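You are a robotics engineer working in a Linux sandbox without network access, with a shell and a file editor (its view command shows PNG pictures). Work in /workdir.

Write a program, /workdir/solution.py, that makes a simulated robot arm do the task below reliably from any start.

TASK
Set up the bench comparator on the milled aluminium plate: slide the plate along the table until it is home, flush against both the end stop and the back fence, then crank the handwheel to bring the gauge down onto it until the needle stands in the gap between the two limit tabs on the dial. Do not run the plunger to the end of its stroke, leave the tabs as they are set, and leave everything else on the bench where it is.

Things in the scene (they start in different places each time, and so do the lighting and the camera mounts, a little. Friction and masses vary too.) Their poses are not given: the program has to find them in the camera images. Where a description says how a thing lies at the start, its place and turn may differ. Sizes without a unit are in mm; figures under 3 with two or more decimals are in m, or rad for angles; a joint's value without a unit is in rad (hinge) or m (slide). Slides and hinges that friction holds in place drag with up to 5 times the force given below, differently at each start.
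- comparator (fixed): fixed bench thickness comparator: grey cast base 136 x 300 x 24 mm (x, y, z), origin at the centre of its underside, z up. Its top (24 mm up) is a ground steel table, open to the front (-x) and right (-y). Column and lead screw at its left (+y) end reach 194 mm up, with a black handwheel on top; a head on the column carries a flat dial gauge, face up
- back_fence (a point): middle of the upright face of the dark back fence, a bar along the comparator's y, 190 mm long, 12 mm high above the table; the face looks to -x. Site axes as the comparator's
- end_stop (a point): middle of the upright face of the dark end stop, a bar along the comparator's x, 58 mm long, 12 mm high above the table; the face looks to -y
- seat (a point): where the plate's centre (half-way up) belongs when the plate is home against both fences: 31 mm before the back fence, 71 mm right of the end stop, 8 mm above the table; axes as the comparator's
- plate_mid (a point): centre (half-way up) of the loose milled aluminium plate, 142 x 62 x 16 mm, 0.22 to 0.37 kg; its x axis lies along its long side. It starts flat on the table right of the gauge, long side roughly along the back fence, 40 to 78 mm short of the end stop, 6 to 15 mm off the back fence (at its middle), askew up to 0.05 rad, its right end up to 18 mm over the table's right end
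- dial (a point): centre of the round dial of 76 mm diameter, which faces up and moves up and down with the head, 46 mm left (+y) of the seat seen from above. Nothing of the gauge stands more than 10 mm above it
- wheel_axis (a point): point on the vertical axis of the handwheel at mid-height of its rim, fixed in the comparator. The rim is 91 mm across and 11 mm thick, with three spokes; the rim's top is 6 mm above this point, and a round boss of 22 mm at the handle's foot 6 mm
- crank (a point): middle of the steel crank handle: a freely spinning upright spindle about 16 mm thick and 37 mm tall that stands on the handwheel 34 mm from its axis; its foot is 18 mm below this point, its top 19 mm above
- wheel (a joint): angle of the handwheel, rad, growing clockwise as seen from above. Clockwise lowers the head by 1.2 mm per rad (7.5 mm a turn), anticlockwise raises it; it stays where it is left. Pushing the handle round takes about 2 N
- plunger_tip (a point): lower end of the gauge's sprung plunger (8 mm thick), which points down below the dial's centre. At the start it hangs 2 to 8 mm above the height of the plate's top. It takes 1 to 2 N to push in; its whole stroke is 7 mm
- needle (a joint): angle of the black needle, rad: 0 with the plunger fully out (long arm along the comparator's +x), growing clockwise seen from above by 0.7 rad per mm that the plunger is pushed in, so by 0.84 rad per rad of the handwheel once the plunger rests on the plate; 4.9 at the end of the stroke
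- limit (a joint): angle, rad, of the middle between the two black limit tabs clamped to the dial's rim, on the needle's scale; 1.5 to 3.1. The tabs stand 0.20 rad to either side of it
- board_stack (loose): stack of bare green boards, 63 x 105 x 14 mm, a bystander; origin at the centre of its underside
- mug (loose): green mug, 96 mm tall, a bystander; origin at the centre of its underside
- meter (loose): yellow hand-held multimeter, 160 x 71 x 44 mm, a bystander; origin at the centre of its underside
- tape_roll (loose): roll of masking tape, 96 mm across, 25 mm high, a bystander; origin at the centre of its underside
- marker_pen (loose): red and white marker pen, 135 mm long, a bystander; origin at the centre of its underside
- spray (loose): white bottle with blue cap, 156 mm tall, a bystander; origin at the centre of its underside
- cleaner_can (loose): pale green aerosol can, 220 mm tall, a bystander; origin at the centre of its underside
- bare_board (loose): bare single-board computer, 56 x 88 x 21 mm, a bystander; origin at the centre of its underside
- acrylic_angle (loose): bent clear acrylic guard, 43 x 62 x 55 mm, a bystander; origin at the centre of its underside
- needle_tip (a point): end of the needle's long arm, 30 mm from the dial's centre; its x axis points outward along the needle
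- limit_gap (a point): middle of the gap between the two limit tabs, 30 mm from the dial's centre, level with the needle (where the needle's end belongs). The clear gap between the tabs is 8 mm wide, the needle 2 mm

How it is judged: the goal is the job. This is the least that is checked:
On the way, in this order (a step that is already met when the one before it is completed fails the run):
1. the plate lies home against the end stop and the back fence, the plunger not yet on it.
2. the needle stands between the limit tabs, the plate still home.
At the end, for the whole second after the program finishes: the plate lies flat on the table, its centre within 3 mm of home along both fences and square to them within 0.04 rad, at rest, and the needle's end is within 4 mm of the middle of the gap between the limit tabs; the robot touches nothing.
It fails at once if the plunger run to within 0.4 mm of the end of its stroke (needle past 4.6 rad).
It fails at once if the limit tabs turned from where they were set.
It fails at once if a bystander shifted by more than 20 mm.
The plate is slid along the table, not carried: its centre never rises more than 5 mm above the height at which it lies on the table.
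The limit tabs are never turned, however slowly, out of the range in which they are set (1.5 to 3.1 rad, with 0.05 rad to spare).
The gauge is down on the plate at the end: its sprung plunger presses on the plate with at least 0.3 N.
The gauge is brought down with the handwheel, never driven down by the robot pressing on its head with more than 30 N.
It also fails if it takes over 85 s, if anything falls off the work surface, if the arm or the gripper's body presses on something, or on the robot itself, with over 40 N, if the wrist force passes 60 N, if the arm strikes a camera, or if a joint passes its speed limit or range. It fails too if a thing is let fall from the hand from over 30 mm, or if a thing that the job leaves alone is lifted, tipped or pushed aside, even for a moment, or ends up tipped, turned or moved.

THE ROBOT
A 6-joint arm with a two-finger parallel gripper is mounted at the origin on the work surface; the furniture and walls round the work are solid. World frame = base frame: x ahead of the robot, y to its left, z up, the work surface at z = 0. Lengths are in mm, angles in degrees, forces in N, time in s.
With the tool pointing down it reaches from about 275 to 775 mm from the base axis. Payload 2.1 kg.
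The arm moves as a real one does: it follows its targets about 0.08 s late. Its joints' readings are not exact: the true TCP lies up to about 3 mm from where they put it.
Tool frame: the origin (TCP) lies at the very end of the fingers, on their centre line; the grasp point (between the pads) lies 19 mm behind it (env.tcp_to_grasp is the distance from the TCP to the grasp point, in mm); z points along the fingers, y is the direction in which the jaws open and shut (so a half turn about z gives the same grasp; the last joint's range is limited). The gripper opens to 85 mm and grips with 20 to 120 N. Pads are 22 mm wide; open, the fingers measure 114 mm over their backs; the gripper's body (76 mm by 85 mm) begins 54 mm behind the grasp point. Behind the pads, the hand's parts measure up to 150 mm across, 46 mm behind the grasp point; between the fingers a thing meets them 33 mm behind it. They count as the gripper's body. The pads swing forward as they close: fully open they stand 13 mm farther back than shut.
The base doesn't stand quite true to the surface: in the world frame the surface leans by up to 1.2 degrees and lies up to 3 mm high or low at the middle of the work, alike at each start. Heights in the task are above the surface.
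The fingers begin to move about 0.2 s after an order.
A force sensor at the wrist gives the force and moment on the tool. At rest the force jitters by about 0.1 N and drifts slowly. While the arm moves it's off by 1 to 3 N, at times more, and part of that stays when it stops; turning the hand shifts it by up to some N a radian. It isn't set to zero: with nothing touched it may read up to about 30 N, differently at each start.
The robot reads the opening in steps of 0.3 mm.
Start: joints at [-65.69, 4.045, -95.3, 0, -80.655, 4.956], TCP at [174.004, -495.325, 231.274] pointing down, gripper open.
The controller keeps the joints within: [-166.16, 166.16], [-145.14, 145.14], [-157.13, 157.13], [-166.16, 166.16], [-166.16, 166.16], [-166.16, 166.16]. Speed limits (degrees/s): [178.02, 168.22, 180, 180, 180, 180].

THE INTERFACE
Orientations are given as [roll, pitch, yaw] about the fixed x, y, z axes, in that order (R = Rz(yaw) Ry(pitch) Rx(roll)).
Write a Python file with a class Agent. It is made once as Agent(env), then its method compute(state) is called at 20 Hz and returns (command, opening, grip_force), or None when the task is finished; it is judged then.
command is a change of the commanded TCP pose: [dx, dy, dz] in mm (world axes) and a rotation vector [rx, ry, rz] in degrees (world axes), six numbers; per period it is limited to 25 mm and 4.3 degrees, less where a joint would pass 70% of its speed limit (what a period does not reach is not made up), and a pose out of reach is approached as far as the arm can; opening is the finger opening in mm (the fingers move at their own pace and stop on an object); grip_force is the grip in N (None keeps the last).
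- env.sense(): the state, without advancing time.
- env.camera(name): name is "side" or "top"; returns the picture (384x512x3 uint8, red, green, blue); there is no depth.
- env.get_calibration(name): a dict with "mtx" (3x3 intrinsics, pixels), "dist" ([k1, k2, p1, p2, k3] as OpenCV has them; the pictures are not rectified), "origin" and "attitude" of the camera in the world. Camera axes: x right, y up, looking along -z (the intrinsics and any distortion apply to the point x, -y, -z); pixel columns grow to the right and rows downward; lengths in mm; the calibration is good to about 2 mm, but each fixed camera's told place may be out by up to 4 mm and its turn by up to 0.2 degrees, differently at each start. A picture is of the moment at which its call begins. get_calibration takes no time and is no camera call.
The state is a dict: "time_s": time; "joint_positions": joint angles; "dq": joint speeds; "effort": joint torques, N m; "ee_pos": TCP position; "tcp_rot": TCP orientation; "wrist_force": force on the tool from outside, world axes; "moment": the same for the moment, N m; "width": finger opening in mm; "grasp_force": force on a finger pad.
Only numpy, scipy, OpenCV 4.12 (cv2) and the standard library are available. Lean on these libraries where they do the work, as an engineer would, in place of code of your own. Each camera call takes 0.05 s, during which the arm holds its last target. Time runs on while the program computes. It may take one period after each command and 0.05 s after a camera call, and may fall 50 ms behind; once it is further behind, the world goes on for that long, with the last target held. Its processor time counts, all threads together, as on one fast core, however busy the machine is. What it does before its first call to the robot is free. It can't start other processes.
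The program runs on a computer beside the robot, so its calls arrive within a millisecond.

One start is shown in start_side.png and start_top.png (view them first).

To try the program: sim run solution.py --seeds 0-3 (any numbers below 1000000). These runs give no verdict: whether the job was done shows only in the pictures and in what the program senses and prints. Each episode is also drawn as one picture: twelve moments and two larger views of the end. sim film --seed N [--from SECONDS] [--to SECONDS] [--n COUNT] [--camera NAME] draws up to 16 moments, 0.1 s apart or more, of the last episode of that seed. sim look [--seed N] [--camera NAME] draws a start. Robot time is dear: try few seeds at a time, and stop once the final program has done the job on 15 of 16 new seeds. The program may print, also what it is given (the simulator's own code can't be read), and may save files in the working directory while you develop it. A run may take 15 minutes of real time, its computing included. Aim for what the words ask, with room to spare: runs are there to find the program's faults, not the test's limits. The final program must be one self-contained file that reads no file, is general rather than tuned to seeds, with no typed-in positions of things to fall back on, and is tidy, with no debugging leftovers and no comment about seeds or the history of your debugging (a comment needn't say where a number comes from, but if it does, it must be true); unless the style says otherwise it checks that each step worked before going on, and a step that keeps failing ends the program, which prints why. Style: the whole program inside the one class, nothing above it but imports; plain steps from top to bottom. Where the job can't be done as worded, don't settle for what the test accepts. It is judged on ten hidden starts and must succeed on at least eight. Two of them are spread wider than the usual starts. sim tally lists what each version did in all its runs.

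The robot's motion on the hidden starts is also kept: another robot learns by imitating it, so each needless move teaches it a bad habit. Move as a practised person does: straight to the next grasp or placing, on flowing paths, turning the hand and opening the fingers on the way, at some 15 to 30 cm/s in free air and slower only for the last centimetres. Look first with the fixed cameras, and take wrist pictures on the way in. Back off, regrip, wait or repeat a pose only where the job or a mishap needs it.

View /workdir/start_side.png

View /workdir/start_top.png

```bash
cd /workdir; ls -la; sim --help; sim run --help; sim look --help; sim film --help; python3 -c "import cv2,scipy,numpy;print(cv2.__version__,scipy.__version__,numpy.__version__)"; nproc
```

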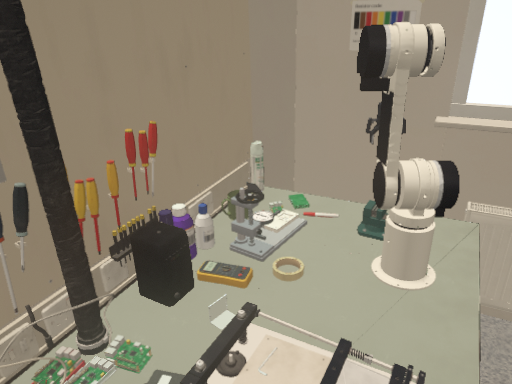

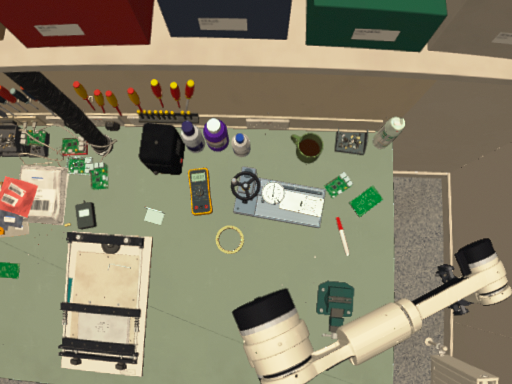

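```text
total 504
drwxr-xr-x  3 agent agent   4096 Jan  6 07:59 .
drwxr-xr-x 23 root  root    4096 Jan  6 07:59 ..
drwxr-xr-x  2 agent agent   4096 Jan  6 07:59 pics
-rw-r--r--  1 agent agent 233543 Jan  1  1970 start_side.png
-rw-r--r--  1 agent agent 262218 Jan  1  1970 start_top.png
usage: sim [-h] {run,look,film,tally} ...

positional arguments:
  {run,look,film,tally}

options:
  -h, --help            show this help message and exit
usage: sim run [-h] [--seeds SEEDS] [--film] program

positional arguments:
  program

options:
  -h, --help     show this help message and exit
  --seeds SEEDS
  --film
usage: sim look [-h] [--seed SEED] [--camera CAMERA]

options:
  -h, --help       show this help message and exit
  --seed SEED
  --camera CAMERA
usage: sim film [-h] [--seed SEED] [--from START] [--to STOP] [--n N]
                [--camera CAMERA]

options:
  -h, --help       show this help message and exit
  --seed SEED
  --from START
  --to STOP
  --n N
  --camera CAMERA
4.12.0 1.16.1 2.3.5
4
```

```bash
cd /workdir; python3 -c "
import cv2
a=cv2.imread('start_top.png');b=cv2.imread('start_side.png');print(a.shape)
cv2.imwrite('z1.png',cv2.resize(a[150:246,215:343],None,fx=9,fy=9,interpolation=cv2.INTER_CUBIC))
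cv2.imwrite('z2.png',cv2.resize(b[170:266,205:333],None,fx=9,fy=9,interpolation=cv2.INTER_CUBIC))
"
cat > probe.py <<'E'
import numpy as np, cv2, pickle,time
class Agent:
    def __init__(s,env):
        s.env=env
        print(env.sense()); print(env.tcp_to_grasp)
        d={}
        for n in ('side','top'):
            c=env.get_calibration(n);print(n,c)
            d[n]=(c,[env.camera(n) for i in range(3)])
        pickle.dump(d,open('data/s%d.pkl'%time.time_ns(),'wb'))
        print([x for x in dir(env) if x[0]!='_'])
    def compute(s,st): return None
E
mkdir -p data; sim run probe.py --seeds 0-1; sim look --seed 2; ls pics data
```

View /workdir/z1.png

View /workdir/z2.png

```text
(384, 512, 3)
seed 0: ran (1.6 s)
  peaks (forces smoothed over 0.04 s; joint_speed as a share of its limit): {'wrist_N': 0.02, 'joint_speed': 0.0}
  printed:
    {'time_s': 0.0, 'joint_positions': array([-6.56904093e+01,  4.06481238e+00, -9.53240132e+01,  4.33518433e-03,
           -8.06555695e+01,  4.95387180e+00]), 'dq': array([ 0.05323166, -0.02910798, -0.11676481, -0.03431992, -0.08331282,
           -0.00061956]), 'effort': array([-3.92006234e-02, -2.44786254e+01,  2.13208512e+01, -7.91044179e-01,
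           -1.65353266e-02,  2.85822427e-03]), 'ee_pos': array([ 173.94006217, -495.14162827,  230.88165995]), 'tcp_rot': array([-1.79999573e+02,  4.45985437e-02, -7.06449864e+01]), 'wrist_force': array([  9.64217545,  18.95139429, -31.7703212 ]), 'moment': array([ 0.62409357, -0.02214515,  0.17729523]), 'grasp_force': 0.0, 'width': 85.28}
    18.700000000000003
    side {'mtx': array([[405.11446162,   0.        , 261.89887139],
           [  0.        , 405.11446162, 197.22768628],
           [  0.        ,   0.        ,   1.        ]]), 'dist': array([0.02602551, 0.        , 0.        , 0.        , 0.        ]), 'origin': array([-101.01805139, 1124.85186376,  710.33286711]), 'attitude': array([  65.41209294,    1.02842858, -154.44434274])}
    top {'mtx': array([[459.84784138,   0.        , 258.34872059],
           [  0.        , 459.84784138, 192.64301022],
           [  0.        ,   0.        ,   1.        ]]), 'dist': array([-0.15396329,  0.        ,  0.        ,  0.        ,  0.        ]), 'origin': array([ 232.08352945,   66.21290688, 1577.53518704]), 'attitude': array([  8.8145274 ,  -0.43140481, -89.76967261])}
    ['Unreachable', 'camera', 'get_calibration', 'sense', 'tcp_to_grasp']
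seed 1: ran (1.6 s)
  peaks (forces smoothed over 0.04 s; joint_speed as a share of its limit): {'wrist_N': 0.02, 'joint_speed': 0.0}
  printed:
    {'time_s': 0.0, 'joint_positions': array([-6.56893808e+01,  4.06575492e+00, -9.53254474e+01,  3.31145810e-03,
           -8.06552789e+01,  4.95659215e+00]), 'dq': array([-0.01557251,  0.01939416, -0.10209006,  0.00294868,  0.10814771,
            0.0861955 ]), 'effort': array([-3.76772024e-02, -2.44878376e+01,  2.13243282e+01, -7.90000896e-01,
           -8.77231189e-03,  6.59018923e-03]), 'ee_pos': array([ 173.93990747, -495.13233221,  230.86153607]), 'tcp_rot': array([ 1.79999239e+02,  4.65897814e-02, -7.06465122e+01]), 'wrist_force': array([  2.93797239, -17.76808105,  -8.18434407]), 'moment': array([ 0.0551286 , -0.00060095,  0.03629824]), 'grasp_force': 0.0, 'width': 85.28}
    18.700000000000003
    side {'mtx': array([[405.11446162,   0.        , 261.89887139],
           [  0.        , 405.11446162, 197.22768628],
           [  0.        ,   0.        ,   1.        ]]), 'dist': array([0.02602551, 0.        , 0.        , 0.        , 0.        ]), 'origin': array([ -83.63296642, 1130.17521584,  733.37407567]), 'attitude': array([  64.16715665,    0.6400628 , -155.39099518])}
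    top {'mtx': array([[459.84784138,   0.        , 258.34872059],
           [  0.        , 459.84784138, 192.64301022],
           [  0.        ,   0.        ,   1.        ]]), 'dist': array([-0.15396329,  0.        ,  0.        ,  0.        ,  0.        ]), 'origin': array([ 234.35088448,   54.75195536, 1574.71497858]), 'attitude': array([  7.53373409,  -0.56729085, -91.10549515])}
    ['Unreachable', 'camera', 'get_calibration', 'sense', 'tcp_to_grasp']
2 run
picture: /workdir/pics/look_1.png
data:
s1799222418493432800.pkl
s1799222418593882712.pkl

pics:
look_1.png
```

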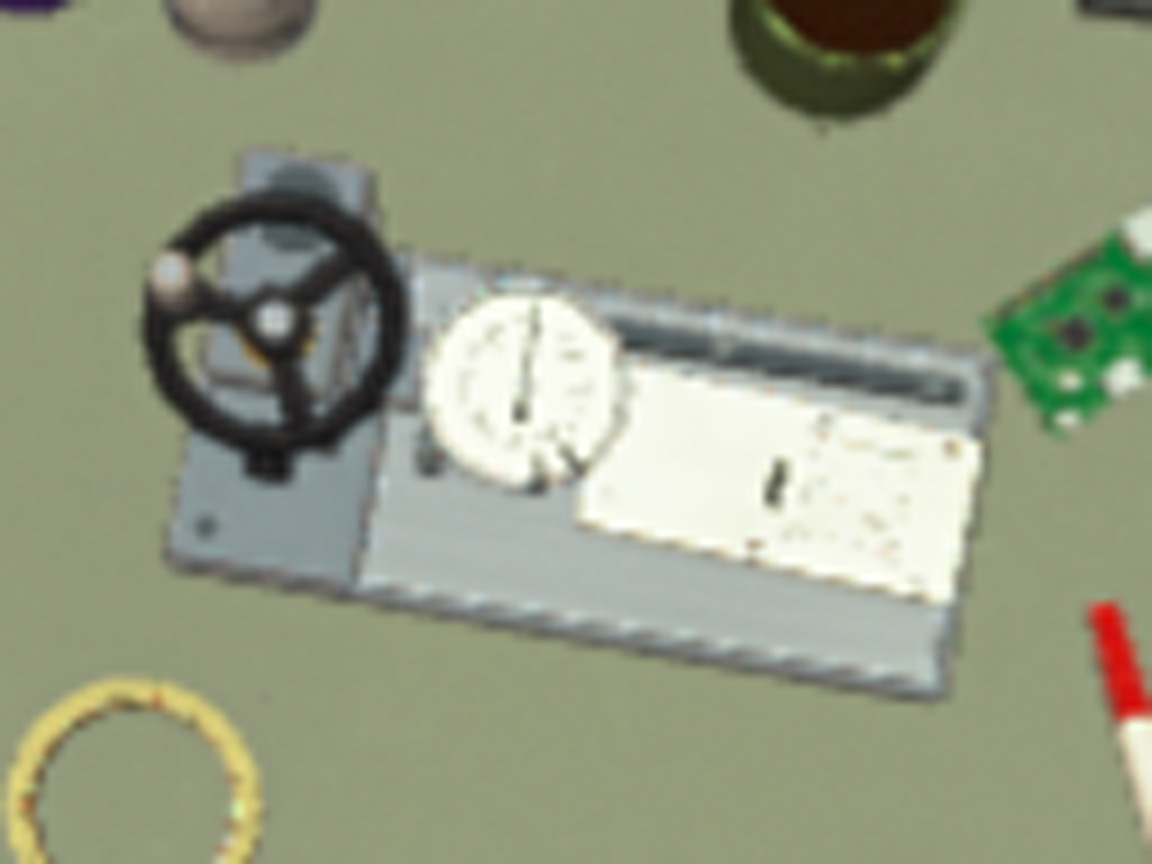

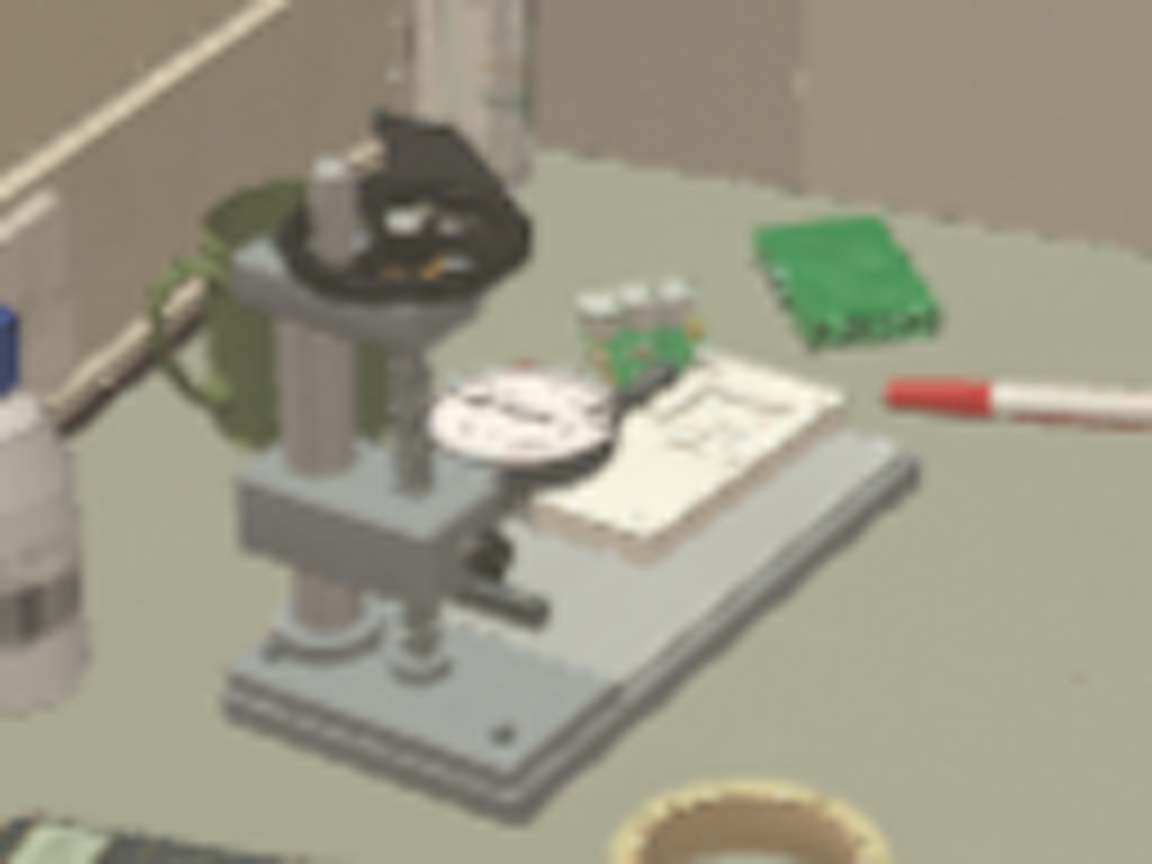

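```bash
cd /workdir; cat > probe.py <<'E'
import numpy as np, cv2, pickle,time
class Agent:
    def __init__(s,env):
        d={}
        for n in ('side','top'):
            c=env.get_calibration(n)
            d[n]=(c,[env.camera(n) for i in range(3)])
        pickle.dump(d,open('data/s%d.pkl'%time.time_ns(),'wb'))
    def compute(s,st): return None
E
sim run probe.py --seeds 2-15 >/dev/null; ls data pics
cat > common.py <<'E'
import numpy as np, cv2, pickle, glob
from scipy.spatial.transform import Rotation as R
D=[pickle.load(open(f,'rb')) for f in sorted(glob.glob('/workdir/data/s*.pkl'))]
def proj(c,P):
    P=np.asarray(P,float); Rm=R.from_euler('xyz',c['attitude'],degrees=True).as_matrix()
    q=(P-c['origin'])@Rm; x=q[...,0]/-q[...,2]; y=q[...,1]/q[...,2]
    k=1+c['dist'][0]*(x*x+y*y)
    return np.stack([x*k*c['mtx'][0,0]+c['mtx'][0,2],y*k*c['mtx'][1,1]+c['mtx'][1,2]],-1)
def back(c,uv,z):
    n=cv2.undistortPoints(np.array(uv,float).reshape(-1,1,2),c['mtx'],c['dist'])[:,0]
    d=np.c_[n[:,0],-n[:,1],-np.ones(len(n))]@R.from_euler('xyz',c['attitude'],degrees=True).as_matrix().T
    return c['origin']+d*((z-c['origin'][2])/d[:,2])[:,None]
def save(n,im): cv2.imwrite('/workdir/'+n,np.clip(im,0,255).astype(np.uint8)[...,::-1] if im.ndim==3 else np.clip(im,0,255).astype(np.uint8))
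def tile(L,n):
    L=list(L)
    while len(L)%n: L.append(L[0]*0)
    return np.vstack([np.hstack(L[i:i+n]) for i in range(0,len(L),n)])
E
python3 -c "
from common import *
save('z1.png',tile([cv2.resize(d['top'][1][0][120:280,180:400],None,fx=2.2,fy=2.2,interpolation=cv2.INTER_CUBIC) for d in D],4))
save('z2.png',tile([cv2.resize(d['side'][1][0][140:300,160:380],None,fx=2.2,fy=2.2,interpolation=cv2.INTER_CUBIC) for d in D],4))
a=np.array(D[0]['top'][1],float);print(a.std(0,ddof=1).mean())
"
```

View /workdir/z1.png

View /workdir/z2.png

```text
data:
s1799222418493432800.pkl
s1799222418593882712.pkl
s1799222440896691424.pkl
s1799222442040094072.pkl
s1799222442157901026.pkl
s1799222442210955244.pkl
s1799222446563793177.pkl
s1799222447429307776.pkl
s1799222448011531633.pkl
s1799222448042689305.pkl
s1799222451993677791.pkl
s1799222452475680426.pkl
s1799222453279840401.pkl
s1799222453471611138.pkl
s1799222456163606054.pkl
s1799222456584317064.pkl

pics:
look_1.png
0.5686990739592245
```

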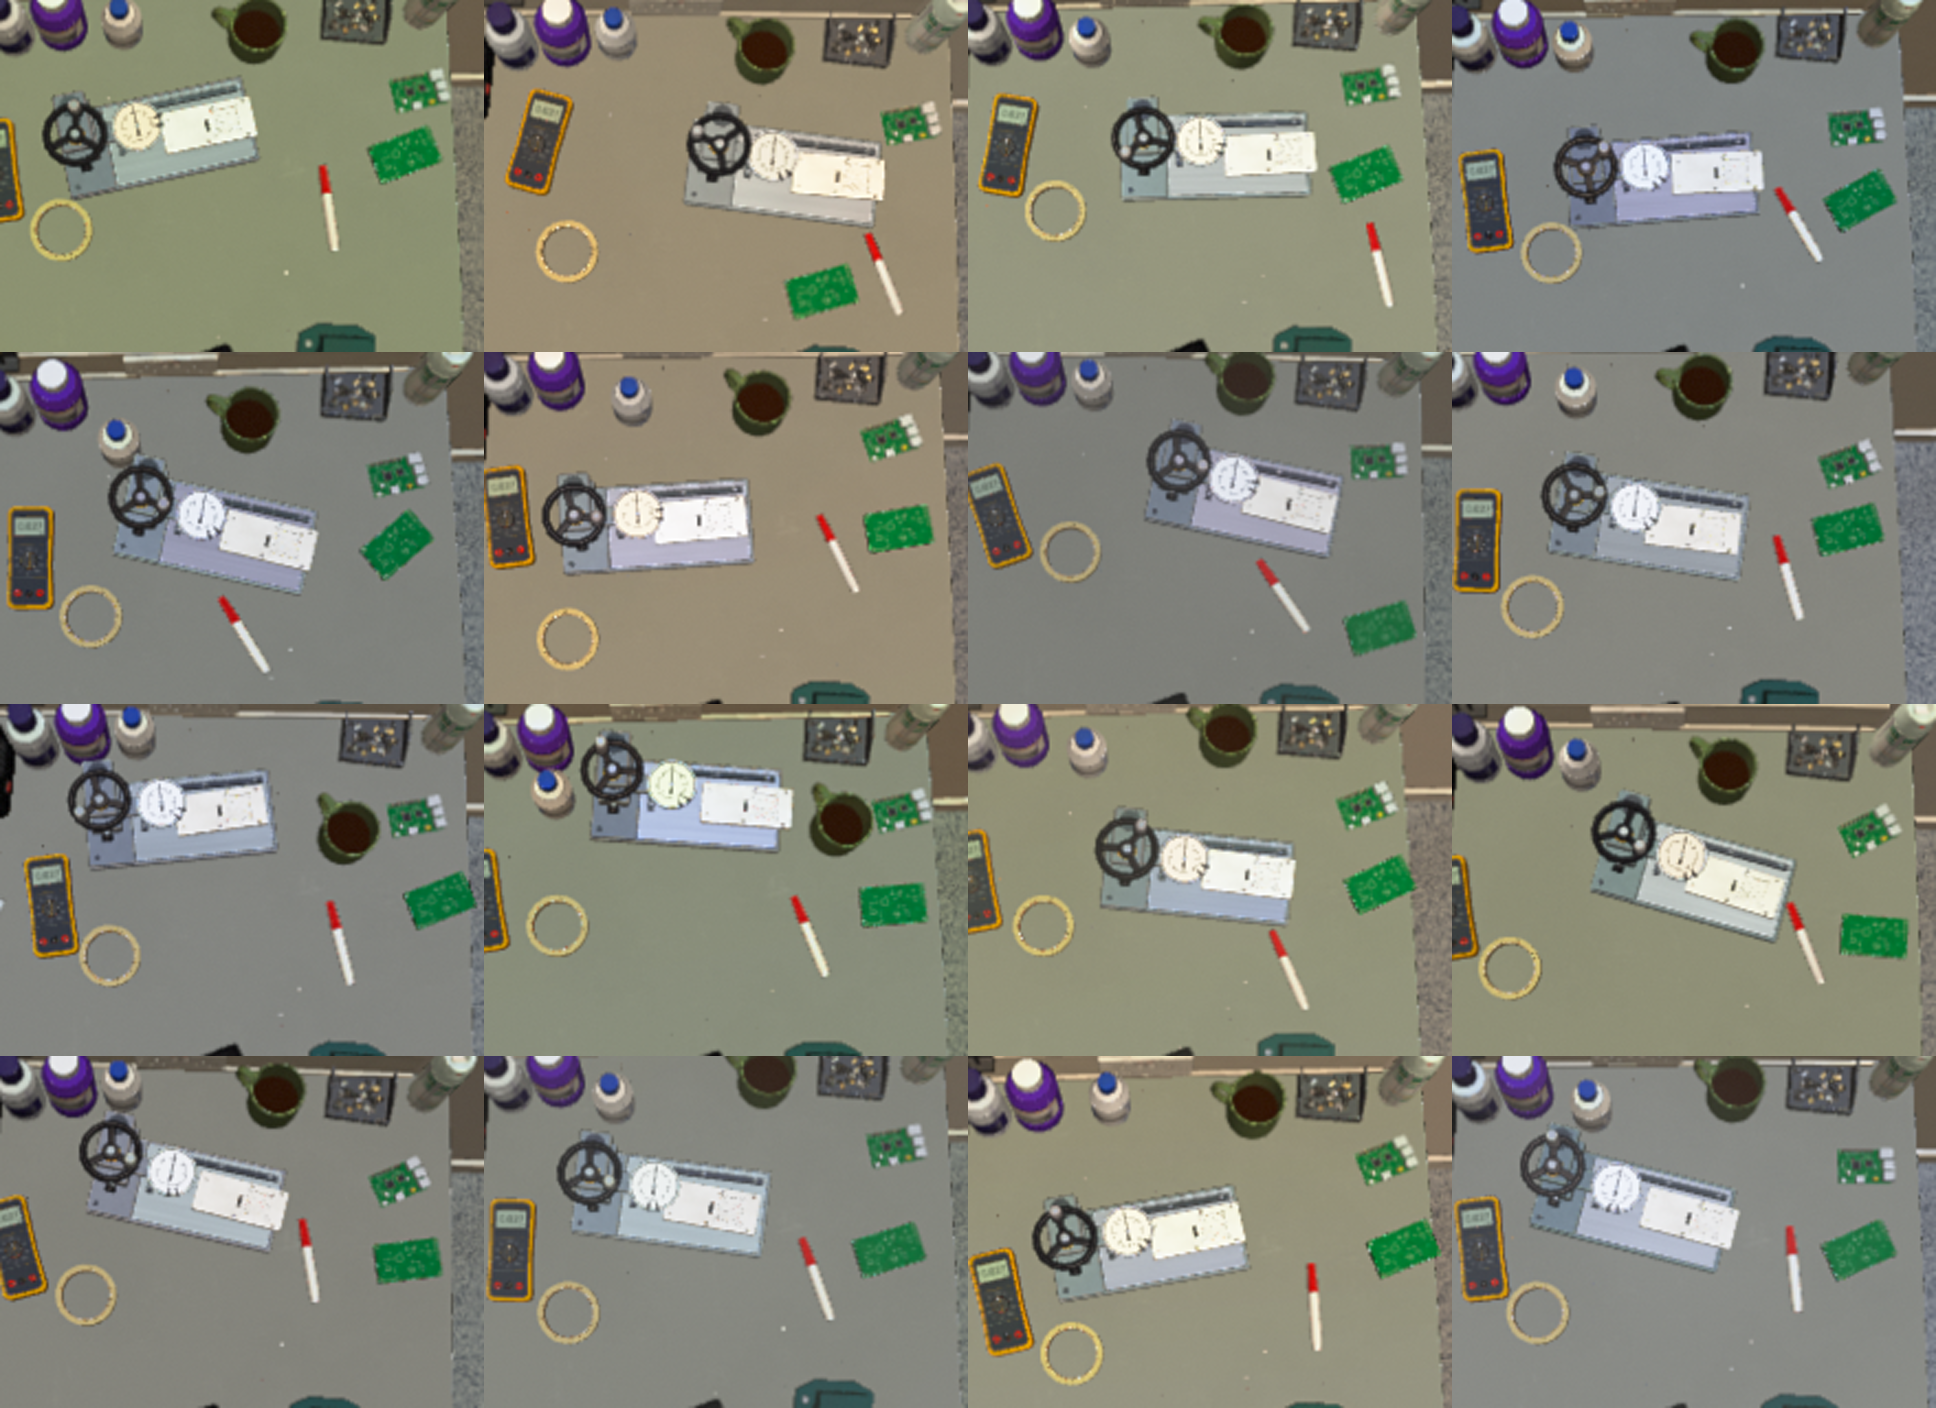

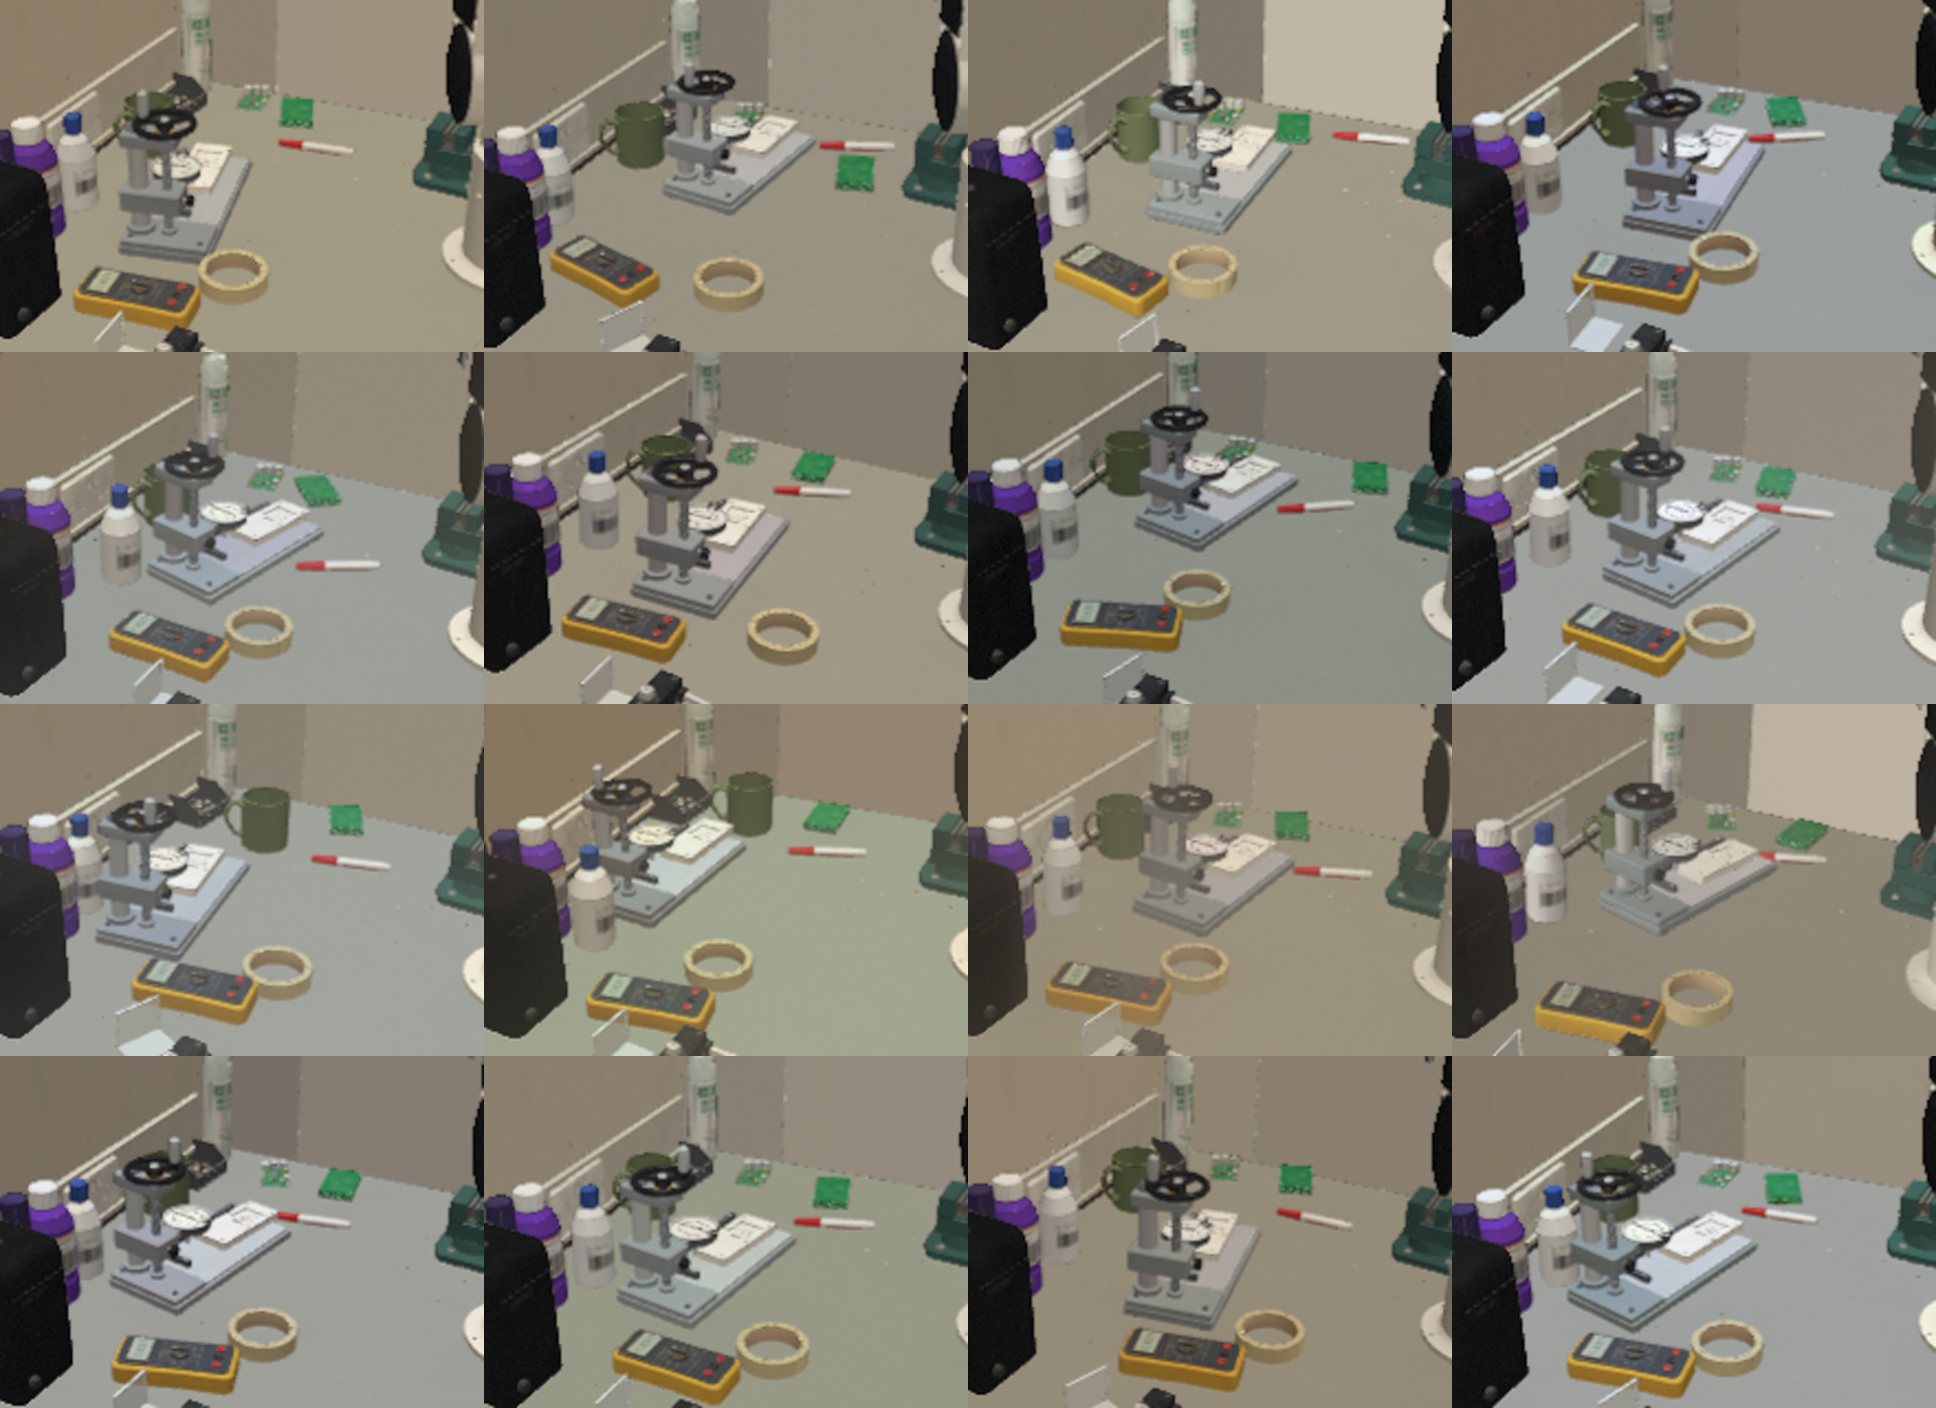

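View /workdir/pics/look_1.png

```bash
cd /workdir; sim look --seed 2 --camera top; sim look --seed 2 --camera foo; sim film --seed 2 --n 2; ls -la pics; python3 -c "
from common import *
save('z1.png',tile([cv2.resize(D[i]['top'][1][0][135:225,205:365],None,fx=6,fy=6,interpolation=cv2.INTER_NEAREST) for i in (0,2,9,6)],2))
"
```

View /workdir/z1.png

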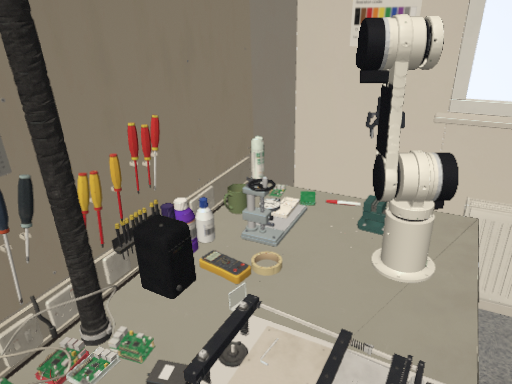

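```text
picture: /workdir/pics/look_2.png
picture: /workdir/pics/part_0_2.png
total 752
drwxr-xr-x 2 agent agent   4096 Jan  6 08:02 .
drwxr-xr-x 4 agent agent   4096 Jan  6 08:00 ..
-rw-r--r-- 1 agent agent 246021 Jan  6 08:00 look_1.png
-rw-r--r-- 1 agent agent 263935 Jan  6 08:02 look_2.png
-rw-r--r-- 1 agent agent 243972 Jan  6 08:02 part_0_2.png
refused: cameras: side, top
```

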